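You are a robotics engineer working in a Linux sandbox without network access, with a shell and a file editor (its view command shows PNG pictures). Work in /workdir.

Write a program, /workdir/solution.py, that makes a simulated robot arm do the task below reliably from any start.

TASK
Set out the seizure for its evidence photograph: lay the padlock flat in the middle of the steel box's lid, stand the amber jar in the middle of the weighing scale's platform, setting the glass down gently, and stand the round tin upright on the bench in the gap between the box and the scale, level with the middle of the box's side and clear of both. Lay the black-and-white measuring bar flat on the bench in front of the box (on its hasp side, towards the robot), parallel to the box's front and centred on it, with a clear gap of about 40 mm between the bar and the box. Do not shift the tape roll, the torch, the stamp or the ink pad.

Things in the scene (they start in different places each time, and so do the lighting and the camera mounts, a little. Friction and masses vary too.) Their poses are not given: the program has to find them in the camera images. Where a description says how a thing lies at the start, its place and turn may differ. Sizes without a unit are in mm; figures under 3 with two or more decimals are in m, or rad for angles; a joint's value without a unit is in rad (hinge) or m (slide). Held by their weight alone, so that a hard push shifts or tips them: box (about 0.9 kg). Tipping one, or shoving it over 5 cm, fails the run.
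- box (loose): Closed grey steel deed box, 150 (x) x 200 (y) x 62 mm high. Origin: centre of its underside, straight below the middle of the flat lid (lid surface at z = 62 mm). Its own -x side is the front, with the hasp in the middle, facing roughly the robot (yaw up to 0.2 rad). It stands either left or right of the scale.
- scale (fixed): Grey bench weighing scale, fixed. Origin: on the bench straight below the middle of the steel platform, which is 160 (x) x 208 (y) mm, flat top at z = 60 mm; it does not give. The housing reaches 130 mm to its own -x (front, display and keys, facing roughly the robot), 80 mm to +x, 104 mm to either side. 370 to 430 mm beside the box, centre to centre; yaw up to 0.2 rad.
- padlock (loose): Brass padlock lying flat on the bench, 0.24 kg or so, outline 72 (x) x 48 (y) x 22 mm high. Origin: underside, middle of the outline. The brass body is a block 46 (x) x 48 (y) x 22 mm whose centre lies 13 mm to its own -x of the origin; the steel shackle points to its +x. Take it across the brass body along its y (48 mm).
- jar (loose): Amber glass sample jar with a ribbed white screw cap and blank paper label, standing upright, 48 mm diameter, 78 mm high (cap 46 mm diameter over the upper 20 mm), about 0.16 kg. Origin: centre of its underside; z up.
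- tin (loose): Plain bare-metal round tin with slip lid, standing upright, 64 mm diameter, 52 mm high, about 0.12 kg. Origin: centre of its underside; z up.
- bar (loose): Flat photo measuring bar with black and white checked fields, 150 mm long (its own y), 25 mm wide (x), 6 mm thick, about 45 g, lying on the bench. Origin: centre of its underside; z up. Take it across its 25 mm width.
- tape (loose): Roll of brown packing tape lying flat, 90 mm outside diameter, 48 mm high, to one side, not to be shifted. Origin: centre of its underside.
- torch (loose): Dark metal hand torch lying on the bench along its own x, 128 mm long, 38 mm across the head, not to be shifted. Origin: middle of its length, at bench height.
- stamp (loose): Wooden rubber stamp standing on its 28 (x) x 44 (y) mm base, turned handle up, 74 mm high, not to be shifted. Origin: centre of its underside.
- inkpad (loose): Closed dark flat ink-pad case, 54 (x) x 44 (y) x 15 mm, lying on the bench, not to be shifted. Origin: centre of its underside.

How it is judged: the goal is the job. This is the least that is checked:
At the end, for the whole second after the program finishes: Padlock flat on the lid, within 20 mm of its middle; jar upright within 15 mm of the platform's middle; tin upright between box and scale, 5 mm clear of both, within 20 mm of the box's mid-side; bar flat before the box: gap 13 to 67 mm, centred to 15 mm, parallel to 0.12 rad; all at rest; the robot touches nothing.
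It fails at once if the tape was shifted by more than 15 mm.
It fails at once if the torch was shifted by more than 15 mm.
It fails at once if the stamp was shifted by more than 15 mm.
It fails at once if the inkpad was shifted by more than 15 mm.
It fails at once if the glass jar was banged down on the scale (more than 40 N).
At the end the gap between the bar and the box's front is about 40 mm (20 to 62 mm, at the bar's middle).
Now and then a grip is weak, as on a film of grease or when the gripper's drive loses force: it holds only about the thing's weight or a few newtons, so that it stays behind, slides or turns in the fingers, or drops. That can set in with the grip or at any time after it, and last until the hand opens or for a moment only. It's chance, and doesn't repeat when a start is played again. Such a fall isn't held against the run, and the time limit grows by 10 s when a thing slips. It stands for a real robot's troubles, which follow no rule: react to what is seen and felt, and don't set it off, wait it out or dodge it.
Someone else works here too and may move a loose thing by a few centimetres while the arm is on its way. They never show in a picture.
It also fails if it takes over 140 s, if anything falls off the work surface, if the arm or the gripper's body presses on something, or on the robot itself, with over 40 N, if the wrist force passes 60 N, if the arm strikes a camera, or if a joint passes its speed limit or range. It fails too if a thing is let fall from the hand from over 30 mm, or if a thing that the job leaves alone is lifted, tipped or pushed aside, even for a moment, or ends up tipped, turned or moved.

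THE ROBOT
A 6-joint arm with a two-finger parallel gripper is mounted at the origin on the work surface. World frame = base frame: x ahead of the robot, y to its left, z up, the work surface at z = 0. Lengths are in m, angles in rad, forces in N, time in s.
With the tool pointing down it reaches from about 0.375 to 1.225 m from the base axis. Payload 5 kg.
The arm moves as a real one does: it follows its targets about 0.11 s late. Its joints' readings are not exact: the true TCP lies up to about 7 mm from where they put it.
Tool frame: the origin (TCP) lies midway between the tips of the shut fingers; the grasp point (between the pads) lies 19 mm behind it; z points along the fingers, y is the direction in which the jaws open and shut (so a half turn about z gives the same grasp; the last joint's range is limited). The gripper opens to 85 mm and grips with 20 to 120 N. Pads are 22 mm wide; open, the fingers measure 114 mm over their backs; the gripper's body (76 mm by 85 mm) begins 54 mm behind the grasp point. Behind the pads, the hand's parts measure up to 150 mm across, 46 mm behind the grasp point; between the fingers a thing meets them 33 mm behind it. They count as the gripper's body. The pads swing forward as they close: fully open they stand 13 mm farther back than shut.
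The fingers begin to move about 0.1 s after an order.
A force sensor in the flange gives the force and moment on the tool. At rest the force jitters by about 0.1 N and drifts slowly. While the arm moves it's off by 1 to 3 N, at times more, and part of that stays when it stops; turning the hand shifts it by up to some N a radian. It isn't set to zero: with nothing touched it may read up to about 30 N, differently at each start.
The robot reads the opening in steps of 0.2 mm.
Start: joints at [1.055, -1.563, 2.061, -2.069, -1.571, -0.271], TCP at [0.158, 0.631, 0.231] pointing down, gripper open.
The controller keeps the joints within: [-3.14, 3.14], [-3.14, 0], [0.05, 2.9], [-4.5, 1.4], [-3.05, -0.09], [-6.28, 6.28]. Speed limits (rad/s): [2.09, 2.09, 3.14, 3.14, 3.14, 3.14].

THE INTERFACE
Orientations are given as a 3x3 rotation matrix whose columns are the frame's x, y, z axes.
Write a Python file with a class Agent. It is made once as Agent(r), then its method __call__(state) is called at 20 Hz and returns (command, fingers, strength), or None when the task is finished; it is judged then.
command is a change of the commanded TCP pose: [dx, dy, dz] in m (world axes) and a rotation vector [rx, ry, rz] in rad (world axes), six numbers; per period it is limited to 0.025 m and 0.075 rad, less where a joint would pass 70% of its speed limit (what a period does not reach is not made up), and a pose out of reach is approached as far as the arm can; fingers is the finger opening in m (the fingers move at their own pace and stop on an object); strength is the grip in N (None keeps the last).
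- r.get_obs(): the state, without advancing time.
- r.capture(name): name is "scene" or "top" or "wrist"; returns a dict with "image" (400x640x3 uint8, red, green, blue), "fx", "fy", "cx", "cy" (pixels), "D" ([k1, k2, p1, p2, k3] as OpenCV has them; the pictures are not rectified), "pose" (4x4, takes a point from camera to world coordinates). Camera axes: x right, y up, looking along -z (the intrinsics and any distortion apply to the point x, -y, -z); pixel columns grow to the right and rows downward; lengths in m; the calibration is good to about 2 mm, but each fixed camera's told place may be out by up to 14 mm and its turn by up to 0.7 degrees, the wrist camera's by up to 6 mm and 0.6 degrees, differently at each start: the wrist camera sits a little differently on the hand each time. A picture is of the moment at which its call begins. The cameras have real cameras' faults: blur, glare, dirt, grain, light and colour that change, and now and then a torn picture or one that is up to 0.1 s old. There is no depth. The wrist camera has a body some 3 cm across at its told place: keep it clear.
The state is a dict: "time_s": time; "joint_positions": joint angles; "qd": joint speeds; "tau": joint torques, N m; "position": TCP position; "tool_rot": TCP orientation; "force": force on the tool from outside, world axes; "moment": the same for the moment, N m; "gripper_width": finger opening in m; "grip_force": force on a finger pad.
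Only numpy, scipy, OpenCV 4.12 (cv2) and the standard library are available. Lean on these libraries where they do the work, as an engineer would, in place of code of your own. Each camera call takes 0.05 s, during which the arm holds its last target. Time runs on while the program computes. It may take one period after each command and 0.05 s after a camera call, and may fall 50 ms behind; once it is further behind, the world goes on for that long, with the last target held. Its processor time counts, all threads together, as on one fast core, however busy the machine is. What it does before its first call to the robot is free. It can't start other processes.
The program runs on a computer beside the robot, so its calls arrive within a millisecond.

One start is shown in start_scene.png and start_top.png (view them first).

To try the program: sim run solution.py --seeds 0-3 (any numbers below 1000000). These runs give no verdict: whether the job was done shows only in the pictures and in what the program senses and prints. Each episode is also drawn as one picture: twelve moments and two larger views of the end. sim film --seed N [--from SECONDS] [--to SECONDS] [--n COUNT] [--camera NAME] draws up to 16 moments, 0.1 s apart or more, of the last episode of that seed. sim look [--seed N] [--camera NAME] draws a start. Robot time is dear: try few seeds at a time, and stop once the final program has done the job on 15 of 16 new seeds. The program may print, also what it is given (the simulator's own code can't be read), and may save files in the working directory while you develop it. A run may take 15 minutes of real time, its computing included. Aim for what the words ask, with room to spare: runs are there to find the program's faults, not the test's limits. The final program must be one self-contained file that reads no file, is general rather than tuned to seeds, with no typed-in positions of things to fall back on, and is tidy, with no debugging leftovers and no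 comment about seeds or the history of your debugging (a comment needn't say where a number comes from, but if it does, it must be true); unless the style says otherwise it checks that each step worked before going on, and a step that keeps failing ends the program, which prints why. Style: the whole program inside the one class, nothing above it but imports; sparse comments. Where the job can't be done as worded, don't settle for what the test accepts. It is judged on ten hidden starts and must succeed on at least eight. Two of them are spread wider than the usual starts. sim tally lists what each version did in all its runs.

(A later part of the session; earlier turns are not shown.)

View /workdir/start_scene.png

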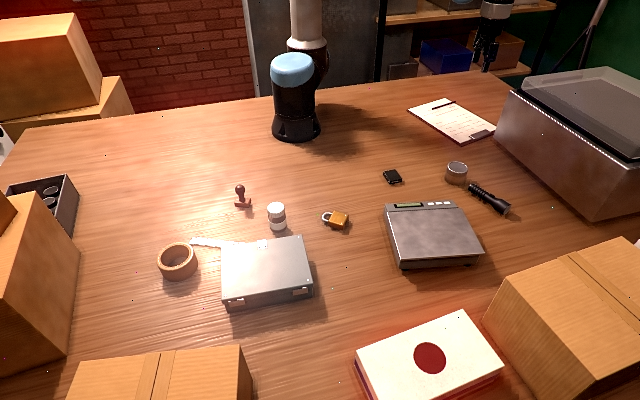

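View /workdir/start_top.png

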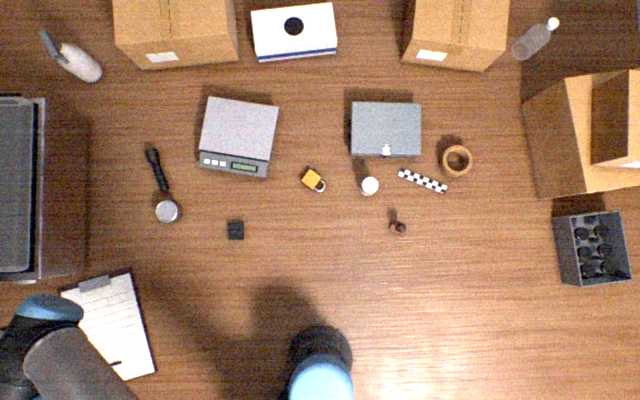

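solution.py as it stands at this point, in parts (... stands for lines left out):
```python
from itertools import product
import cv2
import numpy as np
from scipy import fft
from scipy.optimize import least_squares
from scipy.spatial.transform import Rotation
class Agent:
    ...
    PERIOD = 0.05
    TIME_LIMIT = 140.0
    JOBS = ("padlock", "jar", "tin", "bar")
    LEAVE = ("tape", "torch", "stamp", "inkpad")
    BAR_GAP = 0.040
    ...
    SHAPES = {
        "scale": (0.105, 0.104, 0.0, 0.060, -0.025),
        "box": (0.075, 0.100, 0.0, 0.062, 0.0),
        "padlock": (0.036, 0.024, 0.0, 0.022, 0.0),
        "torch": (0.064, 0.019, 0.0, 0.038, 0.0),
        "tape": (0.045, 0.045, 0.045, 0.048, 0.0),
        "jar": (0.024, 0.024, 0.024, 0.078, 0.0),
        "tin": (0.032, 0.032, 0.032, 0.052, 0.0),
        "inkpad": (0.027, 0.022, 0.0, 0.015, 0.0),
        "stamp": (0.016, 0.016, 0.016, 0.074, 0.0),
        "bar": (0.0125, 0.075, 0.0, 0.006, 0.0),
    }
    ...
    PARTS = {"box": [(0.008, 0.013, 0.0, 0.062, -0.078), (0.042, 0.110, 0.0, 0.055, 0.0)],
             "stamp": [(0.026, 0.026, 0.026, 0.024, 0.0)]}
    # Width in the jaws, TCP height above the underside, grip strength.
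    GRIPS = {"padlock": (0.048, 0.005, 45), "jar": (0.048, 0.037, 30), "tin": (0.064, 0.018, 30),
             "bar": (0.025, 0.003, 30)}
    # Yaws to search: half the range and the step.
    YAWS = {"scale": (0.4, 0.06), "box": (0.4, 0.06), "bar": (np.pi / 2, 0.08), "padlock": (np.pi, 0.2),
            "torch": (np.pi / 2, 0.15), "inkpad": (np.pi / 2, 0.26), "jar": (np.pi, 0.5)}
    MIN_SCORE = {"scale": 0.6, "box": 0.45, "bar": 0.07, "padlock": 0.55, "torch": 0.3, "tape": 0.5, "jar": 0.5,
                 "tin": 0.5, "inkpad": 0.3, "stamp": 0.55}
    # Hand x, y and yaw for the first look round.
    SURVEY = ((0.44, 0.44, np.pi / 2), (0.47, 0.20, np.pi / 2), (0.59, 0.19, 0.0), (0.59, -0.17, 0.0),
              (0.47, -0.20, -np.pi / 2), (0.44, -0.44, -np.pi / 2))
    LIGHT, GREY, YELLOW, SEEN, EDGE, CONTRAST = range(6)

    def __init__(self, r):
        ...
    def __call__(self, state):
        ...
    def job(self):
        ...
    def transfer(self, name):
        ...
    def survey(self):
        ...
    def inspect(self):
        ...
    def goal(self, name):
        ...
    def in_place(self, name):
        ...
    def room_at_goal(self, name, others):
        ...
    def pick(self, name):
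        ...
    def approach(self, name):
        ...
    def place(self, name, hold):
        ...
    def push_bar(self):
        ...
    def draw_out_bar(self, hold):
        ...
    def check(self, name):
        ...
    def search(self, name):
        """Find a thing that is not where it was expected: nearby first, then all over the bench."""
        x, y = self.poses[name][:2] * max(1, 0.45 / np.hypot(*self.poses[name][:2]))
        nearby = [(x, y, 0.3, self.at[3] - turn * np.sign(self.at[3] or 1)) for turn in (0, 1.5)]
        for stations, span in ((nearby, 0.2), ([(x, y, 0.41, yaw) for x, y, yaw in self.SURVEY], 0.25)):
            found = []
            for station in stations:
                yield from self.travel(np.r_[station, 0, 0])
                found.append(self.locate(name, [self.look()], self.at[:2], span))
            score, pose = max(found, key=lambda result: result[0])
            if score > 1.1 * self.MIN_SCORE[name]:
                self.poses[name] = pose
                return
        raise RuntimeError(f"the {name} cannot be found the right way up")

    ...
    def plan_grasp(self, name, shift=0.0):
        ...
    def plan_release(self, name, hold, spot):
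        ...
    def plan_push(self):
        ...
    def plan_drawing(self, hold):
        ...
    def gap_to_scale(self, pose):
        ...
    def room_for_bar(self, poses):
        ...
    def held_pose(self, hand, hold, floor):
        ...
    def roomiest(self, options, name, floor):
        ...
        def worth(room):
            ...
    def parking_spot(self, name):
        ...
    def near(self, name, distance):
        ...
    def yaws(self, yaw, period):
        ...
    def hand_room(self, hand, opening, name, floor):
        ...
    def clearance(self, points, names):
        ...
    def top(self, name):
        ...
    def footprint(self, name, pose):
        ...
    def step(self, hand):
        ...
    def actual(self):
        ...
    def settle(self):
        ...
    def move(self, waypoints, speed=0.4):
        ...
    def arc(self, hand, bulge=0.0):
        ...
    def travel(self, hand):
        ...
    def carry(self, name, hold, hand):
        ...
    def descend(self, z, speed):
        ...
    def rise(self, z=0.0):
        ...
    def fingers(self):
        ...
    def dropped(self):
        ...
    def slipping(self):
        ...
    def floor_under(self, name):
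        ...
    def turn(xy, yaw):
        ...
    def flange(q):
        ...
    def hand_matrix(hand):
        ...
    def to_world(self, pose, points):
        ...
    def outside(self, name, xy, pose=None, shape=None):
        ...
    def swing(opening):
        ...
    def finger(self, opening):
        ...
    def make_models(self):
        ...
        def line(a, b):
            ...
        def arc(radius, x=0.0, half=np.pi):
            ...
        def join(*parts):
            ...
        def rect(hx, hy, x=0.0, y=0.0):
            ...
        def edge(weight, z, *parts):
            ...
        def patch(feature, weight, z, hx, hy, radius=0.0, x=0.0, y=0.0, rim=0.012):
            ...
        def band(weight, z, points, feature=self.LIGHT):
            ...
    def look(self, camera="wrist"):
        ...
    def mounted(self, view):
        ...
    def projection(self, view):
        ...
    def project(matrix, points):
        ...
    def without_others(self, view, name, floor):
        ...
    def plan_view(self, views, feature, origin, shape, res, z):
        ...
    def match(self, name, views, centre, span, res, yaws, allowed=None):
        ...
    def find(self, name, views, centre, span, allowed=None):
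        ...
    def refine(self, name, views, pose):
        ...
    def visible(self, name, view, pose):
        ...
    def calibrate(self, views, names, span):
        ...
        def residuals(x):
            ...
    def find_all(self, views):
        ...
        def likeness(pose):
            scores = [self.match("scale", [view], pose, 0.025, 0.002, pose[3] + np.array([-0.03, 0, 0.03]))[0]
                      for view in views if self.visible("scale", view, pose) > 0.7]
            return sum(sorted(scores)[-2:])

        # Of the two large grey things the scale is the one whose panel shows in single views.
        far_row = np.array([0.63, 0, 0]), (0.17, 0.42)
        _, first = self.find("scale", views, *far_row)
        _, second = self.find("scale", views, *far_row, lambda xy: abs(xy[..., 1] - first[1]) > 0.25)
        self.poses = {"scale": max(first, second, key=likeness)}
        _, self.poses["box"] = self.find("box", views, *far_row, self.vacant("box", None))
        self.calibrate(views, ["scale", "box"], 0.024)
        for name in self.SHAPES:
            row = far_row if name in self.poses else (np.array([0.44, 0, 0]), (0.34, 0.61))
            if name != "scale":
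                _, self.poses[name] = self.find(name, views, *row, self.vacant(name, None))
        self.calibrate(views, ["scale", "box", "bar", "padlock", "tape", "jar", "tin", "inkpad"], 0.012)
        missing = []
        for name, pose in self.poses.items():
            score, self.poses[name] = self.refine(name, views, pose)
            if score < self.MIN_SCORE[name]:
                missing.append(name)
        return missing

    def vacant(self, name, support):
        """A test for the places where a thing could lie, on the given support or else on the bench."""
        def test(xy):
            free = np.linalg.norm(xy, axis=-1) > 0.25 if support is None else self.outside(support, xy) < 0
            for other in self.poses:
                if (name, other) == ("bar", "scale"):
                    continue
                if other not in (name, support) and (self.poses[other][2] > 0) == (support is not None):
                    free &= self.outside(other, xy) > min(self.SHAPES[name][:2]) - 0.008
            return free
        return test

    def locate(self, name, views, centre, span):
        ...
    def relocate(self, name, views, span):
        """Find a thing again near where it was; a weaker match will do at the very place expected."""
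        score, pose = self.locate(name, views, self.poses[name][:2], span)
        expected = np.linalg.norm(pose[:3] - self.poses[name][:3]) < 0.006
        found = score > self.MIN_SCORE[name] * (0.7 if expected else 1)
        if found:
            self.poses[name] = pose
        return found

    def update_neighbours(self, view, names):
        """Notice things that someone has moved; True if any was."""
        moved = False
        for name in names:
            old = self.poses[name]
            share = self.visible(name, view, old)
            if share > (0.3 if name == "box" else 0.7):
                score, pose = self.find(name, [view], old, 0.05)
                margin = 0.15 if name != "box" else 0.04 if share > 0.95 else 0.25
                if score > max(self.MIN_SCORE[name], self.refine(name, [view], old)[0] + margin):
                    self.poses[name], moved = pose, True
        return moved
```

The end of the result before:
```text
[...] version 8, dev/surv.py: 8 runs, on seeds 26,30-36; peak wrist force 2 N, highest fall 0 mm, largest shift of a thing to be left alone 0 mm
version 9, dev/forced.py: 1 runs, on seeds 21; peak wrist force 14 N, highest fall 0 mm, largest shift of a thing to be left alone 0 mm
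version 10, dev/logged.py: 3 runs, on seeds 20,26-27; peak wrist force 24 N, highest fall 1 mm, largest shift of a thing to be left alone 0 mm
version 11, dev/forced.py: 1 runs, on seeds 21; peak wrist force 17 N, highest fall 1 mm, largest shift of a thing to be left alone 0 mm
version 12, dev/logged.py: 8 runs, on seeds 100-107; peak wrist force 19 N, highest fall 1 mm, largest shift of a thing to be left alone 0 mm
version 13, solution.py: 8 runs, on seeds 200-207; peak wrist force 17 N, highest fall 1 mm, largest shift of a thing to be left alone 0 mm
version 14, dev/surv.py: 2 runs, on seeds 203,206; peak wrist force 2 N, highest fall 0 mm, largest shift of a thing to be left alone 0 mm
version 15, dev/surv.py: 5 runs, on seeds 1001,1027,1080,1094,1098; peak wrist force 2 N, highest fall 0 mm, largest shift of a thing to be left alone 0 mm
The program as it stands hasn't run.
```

```bash
cd /workdir && python3 - <<'E'
import re
s=open('solution.py').read()
s=s.replace('''"box": 0.45, "bar": 0.07,''','''"box": 0.45, "bar": 0.22,''')
s=s.replace('''            if score > 1.1 * self.MIN_SCORE[name]:''','''            if score > 1.1 * self.min_score(name, pose):''')
s=s.replace('''            if score < self.MIN_SCORE[name]:
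                missing''','''            if score < self.min_score(name, pose):
                missing''')
s=s.replace('''score > self.MIN_SCORE[name] * (0.7 if expected else 1)''','''score > self.min_score(name, pose) * (0.7 if expected else 1)''')
s=s.replace('''if score > max(self.MIN_SCORE[name], self.refine''','''if score > max(self.min_score(name, pose), self.refine''')
s=s.replace('''    def vacant(self, name, support):''','''    def min_score(self, name, pose):
        """The score that counts as a sighting; of a bar at the scale only one end may show."""
        return self.MIN_SCORE[name] * (0.3 if name == "bar" and self.gap_to_scale(pose) < 0.02 else 1)

    def vacant(self, name, support):''')
open('solution.py','w').write(s)
E
grep -n MIN_SCORE solution.py; awk 'length>120' solution.py
cat > dev/force.py <<'E'
    def in_place(s,n):
        return n in ('jar','padlock','tin') or Base.in_place(s,n)
E
cat solution.py dev/wrap.py dev/force.py > dev/forced.py; sim run dev/forced.py --seeds 203,206 | grep -v '^  printed'
```

```text
44:    MIN_SCORE = {"scale": 0.6, "box": 0.45, "bar": 0.22, "padlock": 0.55, "torch": 0.3, "tape": 0.5, "jar": 0.5,
905:        return self.MIN_SCORE[name] * (0.3 if name == "bar" and self.gap_to_scale(pose) < 0.02 else 1)
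        """Hand poses for a push across or along the bar that makes room for a grasp, its shift, the opening; or None."""
seed 203: ran (26.15 s, 11.0 s of it while the program computed)
  peaks (forces smoothed over 0.04 s; joint_speed as a share of its limit): {'wrist_N': 2.11, 'joint_speed': 0.5}
    tag 10411
    There is no room for the fingers around the bar.
    There is no room for the fingers around the bar.
    There is no room for the fingers around the bar.
    There is no room for the fingers around the bar.
    There is no room for the fingers around the bar.
    There is no room for the fingers around the bar.
    Stopped: the bar is still not in place after six tries
seed 206: ran (24.49 s, 10.24 s of it while the program computed)
  peaks (forces smoothed over 0.04 s; joint_speed as a share of its limit): {'wrist_N': 2.11, 'joint_speed': 0.42}
    tag 20929
    There is no room for the fingers around the bar.
    There is no room for the fingers around the bar.
    There is no room for the fingers around the bar.
    There is no room for the fingers around the bar.
    There is no room for the fingers around the bar.
    There is no room for the fingers around the bar.
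    Stopped: the bar is still not in place after six tries
seed 203 drawn, picture: /workdir/pics/film_71_203.png
seed 206 drawn, picture: /workdir/pics/film_71_206.png
2 run
```

```bash
cd /workdir && head -c 6000 runs/10411.txt | tail -n +1 | cut -c1-220 | head -70; echo; cut -c1-220 runs/20929.txt | head -60; cat dev/show.py
```

View /workdir/pics/film_71_206.png

```text
0.00 look 0 [0.1575 0.6306 0.2313 1.326  0.     0.    ]
1.65 look 1 [0.44   0.44   0.41   1.5708 0.     0.    ]
2.90 look 2 [0.47   0.2    0.41   1.5708 0.     0.    ]
4.75 look 3 [0.59 0.19 0.41 0.   0.   0.  ]
6.30 look 4 [ 0.59 -0.17  0.41  0.    0.    0.  ]
8.15 look 5 [ 0.47   -0.2     0.41   -1.5708  0.      0.    ]
9.40 look 6 [ 0.44   -0.44    0.41   -1.5708  0.      0.    ]
9.40    find scale 0.9335 [ 0.63   -0.207   0.     -0.0288] d [   0. -207.]
9.40    find scale 0.6311 [ 0.645   0.18    0.     -0.1008] d [ 15. 180.]
9.40    find box 0.816 [ 0.648   0.1815  0.     -0.1008] d [ 18.  181.5]
9.40    find box 1.0708 [ 0.6465  0.18    0.     -0.1008] d [ 16.5 180. ]
9.40    find padlock 1.185 [ 0.526  0.03   0.    -0.304] d [86. 30.]
9.40    find torch 0.6723 [ 0.569 -0.419  0.    -0.246] d [ 129. -419.]
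9.40    find tape 0.8143 [0.571 0.438 0.    0.   ] d [131. 438.]
9.40    find jar 0.9294 [0.472 0.259 0.    0.5  ] d [ 32. 259.]
9.40    find tin 0.8973 [ 0.296 -0.349  0.     0.   ] d [-144. -349.]
9.40    find inkpad 0.6127 [ 0.408  0.196  0.    -0.26 ] d [-32. 196.]
9.40    find stamp 1.0417 [ 0.347 -0.253  0.     0.   ] d [ -93. -253.]
9.40    find bar 0.0806 [ 0.536  -0.215   0.      1.2256] d [  96. -215.]
9.40 missing [] [ 2.2    -0.2213  4.2366 -4.899   2.6345  3.5952] [ 0.      0.536   1.3574  1.819  -0.2787  0.    ]
9.40    grasp bar 0.0013 [ 0.4635 -0.1889  0.0041 -3.5252 -0.0374 -0.0927] 0.025 0.047
9.40    grasp bar 0.0013 [ 0.4635 -0.1889  0.0041 -3.5252 -0.0374 -0.0927] 0.025 0.047
9.40    grasp bar 0.0067 [ 0.4578 -0.2028  0.0041 -3.5252 -0.0374 -0.0927] 0.025 0.047
9.40    grasp bar 0.0138 [ 0.4504 -0.2214  0.0041 -3.5252 -0.0374 -0.0927] 0.025 0.047
9.40    grasp bar -0.0028 [ 0.4691 -0.175   0.0041 -3.5252 -0.0374 -0.0927] 0.025 0.047
9.40    grasp bar -0.0062 [ 0.4765 -0.1565  0.0041 -3.5252 -0.0374 -0.0927] 0.025 0.047
9.40    grasp bar -0.0185 [ 0.4913 -0.2002  0.003  -3.5252  0.      0.    ] 0.025 0.047
9.40    grasp bar -0.0454 [ 0.5191 -0.2114  0.003  -3.5252  0.      0.    ] 0.025 0.047
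9.40    grasp bar -0.0207 [ 0.686  -0.2788  0.003  -0.3836  0.      0.    ] 0.025 0.047
9.40    grasp bar 0.0164 [ 0.4421 -0.1803  0.003  -3.5252  0.      0.    ] 0.025 0.047
9.40    grasp bar 0.0148 [ 0.4449 -0.1814  0.003  -3.5252  0.      0.    ] 0.025 0.047
9.40    grasp bar 0.0219 [ 0.431  -0.1758  0.003  -3.5252  0.      0.    ] 0.025 0.047
9.40 PUSH None
9.40 PICK bar
9.40    grasp bar 0.0013 [ 0.4635 -0.1889  0.0041 -3.5252 -0.0374 -0.0927] 0.025 0.047
16.40 look 7 [ 0.4635 -0.1889  0.11   -3.5252  0.      0.    ]
16.40    find bar 0.2726 [ 0.533  -0.219   0.      1.1328] d [ 0. -2.]
16.40    find bar 0.0992 [ 0.539 -0.198  0.06   0.64 ] d [ 6. 19.]
16.40    grasp bar -0.0055 [ 0.4651 -0.1872  0.003  -3.5796  0.      0.    ] 0.025 0.047
16.40 picked bar None 0.085 0.0
16.40    grasp bar -0.0055 [ 0.4651 -0.1872  0.003  -3.5796  0.      0.    ] 0.025 0.047
16.40    grasp bar -0.0055 [ 0.4651 -0.1872  0.003  -3.5796  0.      0.    ] 0.025 0.047
16.40    grasp bar 0.0033 [ 0.4587 -0.2008  0.0041 -3.5796 -0.0424 -0.0906] 0.025 0.047
16.40    grasp bar 0.0114 [ 0.4502 -0.2189  0.0041 -3.5796 -0.0424 -0.0906] 0.025 0.047
16.40    grasp bar -0.0059 [ 0.4714 -0.1736  0.0041 -3.5796 -0.0424 -0.0906] 0.025 0.047
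16.40    grasp bar -0.012 [ 0.4799 -0.1555  0.003  -3.5796  0.      0.    ] 0.025 0.047
16.40    grasp bar -0.0211 [ 0.4922 -0.1999  0.003  -3.5796  0.      0.    ] 0.025 0.047
16.40    grasp bar -0.0466 [ 0.5194 -0.2126  0.003  -3.5796  0.      0.    ] 0.025 0.047
16.40    grasp bar -0.0227 [ 0.6824 -0.289   0.003  -0.438   0.      0.    ] 0.025 0.047
16.40    grasp bar 0.0131 [ 0.4443 -0.1774  0.003  -3.5796  0.      0.    ] 0.025 0.047
16.40    grasp bar 0.0195 [ 0.4334 -0.1723  0.003  -3.5796  0.      0.    ] 0.025 0.047
16.40    grasp bar 0.0195 [ 0.4334 -0.1723  0.003  -3.5796  0.      0.    ] 0.025 0.047
16.40 PUSH None
16.40 PICK bar
16.40    grasp bar -0.0055 [ 0.4651 -0.1872  0.003  -3.5796  0.      0.    ] 0.025 0.047
18.05 look 8 [ 0.4651 -0.1872  0.11   -3.5796  0.      0.    ]
18.05    find bar 0.2773 [ 0.533 -0.22   0.     1.12 ] d [ 0. -1.]
18.05    find bar 0.0579 [ 0.573  -0.277   0.06    0.6016] d [ 40. -58.]
18.05    grasp bar -0.0055 [ 0.4655 -0.1873  0.003  -3.5924  0.      0.    ] 0.025 0.047
18.05 picked bar None 0.085 0.0
18.05    grasp bar -0.0055 [ 0.4655 -0.1873  0.003  -3.5924  0.      0.    ] 0.025 0.047
18.05    grasp bar -0.0055 [ 0.4655 -0.1873  0.003  -3.5924  0.      0.    ] 0.025 0.047
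18.05    grasp bar 0.0025 [ 0.459  -0.2008  0.0041 -3.5924 -0.0436 -0.09  ] 0.025 0.047
18.05    grasp bar 0.0109 [ 0.4502 -0.2188  0.0041 -3.5924 -0.0436 -0.09  ] 0.025 0.047
18.05    grasp bar -0.0087 [ 0.472  -0.1738  0.003  -3.5924  0.      0.    ] 0.025 0.047
18.05    grasp bar -0.0097 [ 0.4807 -0.1558  0.0041 -3.5924 -0.0436 -0.09  ] 0.025 0.047
18.05    grasp bar -0.0217 [ 0.4925 -0.2004  0.003  -3.5924  0.      0.    ] 0.025 0.047
18.05    grasp bar -0.0471 [ 0.5195 -0.2135  0.003  -3.5924  0.      0.    ] 0.025 0.047
18.05    grasp bar -0.0232 [ 0.6815 -0.2919  0.003  -0.4508  0.      0.    ] 0.025 0.047
18.05    grasp bar 0.0121 [ 0.4448 -0.1773  0.003  -3.5924  0.      0.    ] 0.025 0.047

0.00 look 0 [0.1575 0.6306 0.2313 1.326  0.     0.    ]
1.60 look 1 [0.44   0.44   0.41   1.5708 0.     0.    ]
2.85 look 2 [0.47   0.2    0.41   1.5708 0.     0.    ]
4.70 look 3 [0.59 0.19 0.41 0.   0.   0.  ]
6.25 look 4 [ 0.59 -0.17  0.41  0.    0.    0.  ]
8.10 look 5 [ 0.47   -0.2     0.41   -1.5708  0.      0.    ]
9.35 look 6 [ 0.44   -0.44    0.41   -1.5708  0.      0.    ]
9.35    find scale 0.9209 [ 0.651  -0.2865  0.      0.1296] d [  21.  -286.5]
9.35    find scale 0.6452 [ 0.6495  0.1275  0.     -0.06  ] d [ 19.5 127.5]
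9.35    find box 0.7995 [ 0.651   0.1275  0.     -0.06  ] d [ 21.  127.5]
9.35    find box 0.9769 [ 0.6495  0.126   0.     -0.0696] d [ 19.5 126. ]
9.35    find padlock 1.1223 [0.518 0.29  0.    1.064] d [ 78. 290.]
9.35    find torch 0.5664 [ 0.581  0.48   0.    -0.078] d [141. 480.]
9.35    find tape 0.7645 [ 0.612 -0.469  0.     0.   ] d [ 172. -469.]
9.35    find jar 0.9291 [ 0.456 -0.116  0.    -0.16 ] d [  16. -116.]
9.35    find tin 0.9476 [0.476 0.113 0.    0.   ] d [ 36. 113.]
9.35    find inkpad 0.5489 [0.362  0.235  0.     0.3016] d [-78. 235.]
9.35    find stamp 0.8277 [ 0.358 -0.21   0.     0.   ] d [ -82. -210.]
9.35    find bar 0.7838 [ 0.49  -0.269  0.    -0.16 ] d [  50. -269.]
9.35 missing [] [ 2.0777 -1.944   2.5973 -3.0255  3.7421 -2.4929] [ 0.      0.6387  1.8871  2.2263 -0.1836  0.    ]
9.35    grasp bar -0.0065 [ 0.4768 -0.3428  0.003  -1.718   0.      0.    ] 0.025 0.047
9.35    grasp bar -0.0065 [ 0.4768 -0.3428  0.003  -1.718   0.      0.    ] 0.025 0.047
9.35    grasp bar 0.0046 [ 0.4642 -0.3258  0.003  -1.718   0.      0.    ] 0.025 0.035
9.35    grasp bar 0.0127 [ 0.4458 -0.313   0.003  -1.718   0.      0.    ] 0.025 0.047
9.35    grasp bar -0.012 [ 0.4916 -0.345   0.003  -1.718   0.      0.    ] 0.025 0.047
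9.35    grasp bar -0.0201 [ 0.5114 -0.348   0.003  -1.718   0.      0.    ] 0.025 0.035
9.35    grasp bar 0.0034 [ 0.4724 -0.3725  0.003  -1.718   0.      0.    ] 0.025 0.035
9.35    grasp bar 0.0054 [ 0.4702 -0.3874  0.003  -1.718   0.      0.    ] 0.025 0.04
9.35    grasp bar 0.0121 [ 0.4658 -0.417   0.003  -1.718   0.      0.    ] 0.025 0.035
9.35    grasp bar -0.002 [ 0.5032 -0.1648  0.003  -1.718   0.      0.    ] 0.025 0.047
9.35    grasp bar -0.0002 [ 0.5039 -0.1598  0.0041 -1.718   0.0989 -0.0147] 0.025 0.047
9.35    grasp bar -0.0002 [ 0.5039 -0.1598  0.0041 -1.718   0.0989 -0.0147] 0.025 0.047
9.35 PUSH None
9.35 PICK bar
9.35    grasp bar -0.0065 [ 0.4768 -0.3428  0.003  -1.718   0.      0.    ] 0.025 0.047
15.78 look 7 [ 0.4768 -0.3428  0.11   -1.718   0.      0.    ]
15.78    find bar 0.8904 [ 0.4868 -0.2687  0.     -0.1472] d [-1.  0.]
15.78    find bar 0.0771 [ 0.5228 -0.2097  0.06    0.6016] d [35. 59.]
15.78    grasp bar -0.0055 [ 0.4758 -0.3428  0.003  -1.718   0.      0.    ] 0.025 0.047
15.78 picked bar None 0.085 0.0
15.78    grasp bar -0.0055 [ 0.4758 -0.3428  0.003  -1.718   0.      0.    ] 0.025 0.047
15.78    grasp bar -0.0055 [ 0.4758 -0.3428  0.003  -1.718   0.      0.    ] 0.025 0.047
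15.78    grasp bar 0.0049 [ 0.4632 -0.3258  0.003  -1.718   0.      0.    ] 0.025 0.035
15.78    grasp bar 0.0136 [ 0.4448 -0.313   0.003  -1.718   0.      0.    ] 0.025 0.047
15.78    grasp bar -0.012 [ 0.4906 -0.345   0.003  -1.718   0.      0.    ] 0.025 0.047
15.78    grasp bar -0.0205 [ 0.5104 -0.348   0.003  -1.718   0.      0.    ] 0.025 0.04
15.78    grasp bar 0.0044 [ 0.4714 -0.3725  0.003  -1.718   0.      0.    ] 0.025 0.035
15.78    grasp bar 0.0056 [ 0.4692 -0.3874  0.003  -1.718   0.      0.    ] 0.025 0.04
15.78    grasp bar 0.0116 [ 0.4648 -0.417   0.003  -1.718   0.      0.    ] 0.025 0.04
15.78    grasp bar -0.002 [ 0.5022 -0.1648  0.003  -1.718   0.      0.    ] 0.025 0.047
15.78    grasp bar -0.0 [ 0.5029 -0.1598  0.0041 -1.718   0.0989 -0.0147] 0.025 0.047
15.78    grasp bar -0.0 [ 0.5029 -0.1598  0.0041 -1.718   0.0989 -0.0147] 0.025 0.047
15.78 PUSH None
15.78 PICK bar
15.78    grasp bar -0.0055 [ 0.4758 -0.3428  0.003  -1.718   0.      0.    ] 0.025 0.047
17.33 look 8 [ 0.4758 -0.3428  0.11   -1.718   0.      0.    ]
17.33    find bar 0.8821 [ 0.4868 -0.2687  0.     -0.1472] d [0. 0.]
17.33    find bar 0.0809 [ 0.5248 -0.2097  0.06    0.5728] d [38. 59.]
17.33    grasp bar -0.0055 [ 0.4758 -0.3428  0.003  -1.718   0.      0.    ] 0.025 0.047
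17.33 picked bar None 0.085 0.0
import sys,pickle,numpy as np,cv2
sys.path[:0]=['.']
import solution
cv2.setNumThreads(1)
class R:
    def capture(s,n): return s.l.pop(0)
    def get_obs(s): return s.st
def load(tag):
    L,V,m,j=pickle.load(open(f'runs/{tag}.pkl','rb'))
    r=R(); r.st=L[0][0]; a=solution.Agent(r); a.mount,a.joint_error=m,j
    def view(i):
        S=V[i].get('shots') or [V[i]['shot']]*3; r.l=list(S); r.st=V[i]['st']; a.held=V[i]['held']; a.poses={k:p.copy() for k,p in V[i]['poses'].items()}
        v=a.look(V[i]['name']); c=S[0]
        v['rgb']=cv2.undistort(c['image'],v['K']@np.diag([1,-1,-1]),c['D']); return v
    return a,view,L,V
def draw(a,v,poses):
    im=v['rgb'][...,::-1].copy(); M=a.projection(v)
    m=v['features'][...,3]<.5; im[m]=(im[m]*.6+np.array([60,0,0])).astype(np.uint8)
    for n,p in poses.items():
        for f,z,pts,w in a.models[n]:
            if f==4:
                for u in a.project(M,a.to_world(p,np.c_[pts.real,pts.imag,0*pts.real+z])):
                    if abs(u).max()<2000: cv2.circle(im,tuple(int(round(k)) for k in u),0,(0,0,255))
    return im
if __name__=='__main__':
    a,view,L,V=load(sys.argv[1]); im=[]
    for i in eval(sys.argv[2]):
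        v=view(i); j=i+1
        while j<len(V)-1 and not V[j]['poses']: j+=1
        im.append(draw(a,v,V[min(j,len(V)-1)]['poses'])); cv2.putText(im[-1],str(i),(10,25),0,.8,(255,0,0),2)
    while len(im)%3: im.append(im[0]*0)
    cv2.imwrite('m.png',np.vstack([np.hstack(im[i:i+3]) for i in range(0,len(im),3)]))
```

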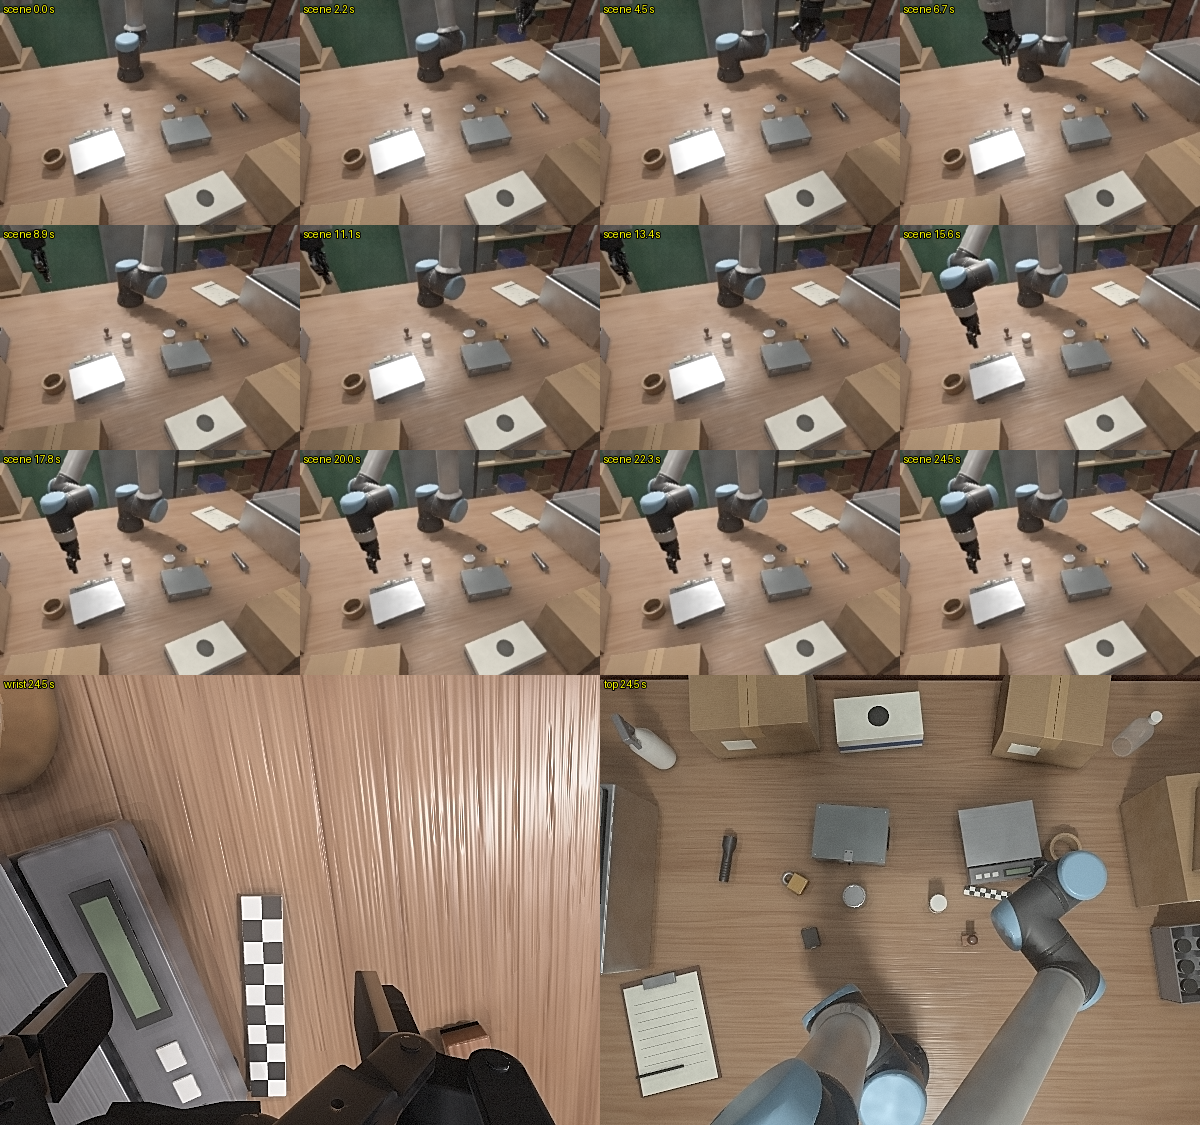

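```bash
cd /workdir && cat > dev/t10.py <<'E'
import sys; sys.path[:0]=['dev']
from show import *
np.set_printoptions(precision=4,suppress=True,linewidth=200)
for tag in sys.argv[1:]:
    a,view,L,V=load(tag); v=view(len(V)-1); a.at=V[-1]['st']['position'].tolist()+[0,0,0]; a.at=L[-1][1]
    r,h,w,o=a.plan_grasp('bar'); print(tag,r,h,o,'gap',a.gap_to_scale(a.poses['bar']))
    for op in (.047,.035,.031):
        s=a.finger(op); s=np.concatenate([s,(s+np.roll(s,1,axis=1))/2],axis=1); p=np.linspace(s[:-1],s[1:],5).reshape(-1,3); p=np.vstack([p,p*[1,-1,1]])
        M=a.hand_matrix(h); W=p@M[:3,:3].T+M[:3,3]
        c=np.array([a.clearance(x[None],['scale']) for x in W]); i=c.argmin(); sc=a.poses['scale']
        print(op,c[i],p[i],'in scale frame',a.turn(W[i,:2]-sc[:2],-sc[3]),W[i,2],a.hand_room(h,op,'bar',0))
    print('bar ends in scale frame',a.turn(a.to_world(a.poses['bar'],np.array([[0,.075,0],[0,-.075,0]]))[:,:2]-sc[:2],-sc[3]))
E
python3 dev/t10.py 10411 20929; python3 dev/show.py 10411 '[5,7,8]'
```

View /workdir/m.png

```text
10411 -0.005475497254254572 [ 0.4655 -0.1873  0.003  -3.5924  0.      0.    ] 0.047 gap -0.08124983810970904
0.047 -0.005475497254254572 [-0.018   0.0555 -0.0515] in scale frame [-0.1215  0.0588] 0.054524502745745426 -0.005475497254254572
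0.035 -0.006027569400441787 [-0.018   0.0495 -0.0499] in scale frame [-0.124   0.0534] 0.052923806098848516 -0.006027569400441787
0.031 -0.005190926846346797 [-0.018   0.0475 -0.0495] in scale frame [-0.1248  0.0516] 0.052541284871610444 -0.005190926846346797
bar ends in scale frame [[-0.161   0.016 ]
 [-0.0248 -0.0468]]
20929 -0.005502463438864083 [ 0.4758 -0.3428  0.003  -1.718   0.      0.    ] 0.047 gap -0.004326753190262642
0.047 -0.005502463438864083 [-0.0163 -0.0513 -0.0483] in scale frame [-0.1245 -0.0318] 0.05127450274574542 -0.005502463438864083
0.035 -0.004339038208446097 [-0.018  -0.0495 -0.0499] in scale frame [-0.1257 -0.0297] 0.052923806098848516 -0.004339038208446097
0.031 -0.0024260163602094625 [-0.018  -0.0475 -0.0495] in scale frame [-0.1276 -0.0291] 0.052541284871610444 -0.0024260163602094625
bar ends in scale frame [[-0.1345  0.111 ]
 [-0.1783 -0.0324]]
```

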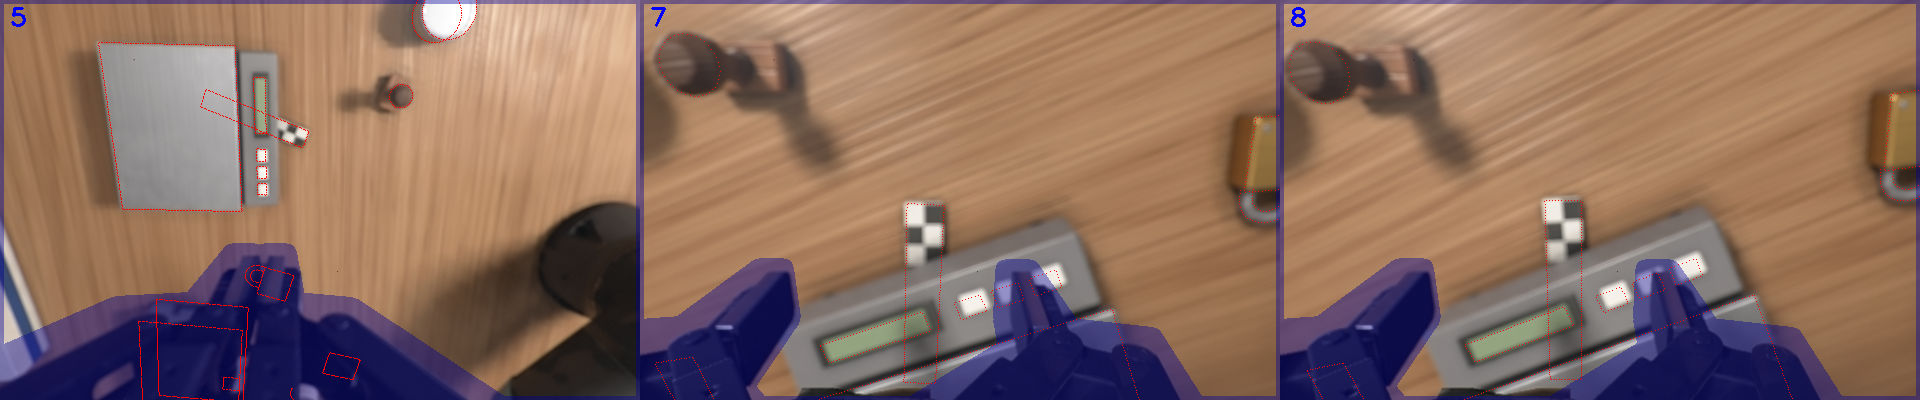

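```bash
cd /workdir && cat > dev/force.py <<'E'
    def job(s):
        yield from s.survey()
        sc=s.poses['scale']; s.opening=0.002
        def at(x,y,z): return np.r_[sc[:2]+s.turn([x,y],sc[3]),z,sc[3]+np.pi/2,0,0]
        yield from s.travel(at(0,0,0.11))
        for x,y in ((-0.05,0),(-0.092,0.01),(-0.108,0.01),(-0.120,0.01),(-0.128,0.01),(-0.133,0.01),(-0.138,0.01)):
            yield from s.move([at(x,y,0.066)],0.1)
            t=yield from s.descend(0.036,0.004)
            print(x,t,round(s.at[2],4))
            yield from s.move([at(x,y,0.066)],0.1)
        raise RuntimeError('probed')
E
cat solution.py dev/wrap.py dev/force.py > dev/forced.py; sim run dev/forced.py --seeds 206 | grep -v '^  printed'
```

```text
seed 206: ran (49.81 s, 5.41 s of it while the program computed)
  peaks (forces smoothed over 0.04 s; joint_speed as a share of its limit): {'wrist_N': 10.73, 'joint_speed': 0.42}
    tag 20929
    -0.05 True 0.0639
    -0.092 True 0.0609
    -0.108 True 0.0567
    -0.12 True 0.0537
    -0.128 True 0.0515
    -0.133 True 0.0503
    -0.138 True 0.0437
    Stopped: probed
seed 206 drawn, picture: /workdir/pics/film_72_206.png
1 run
```

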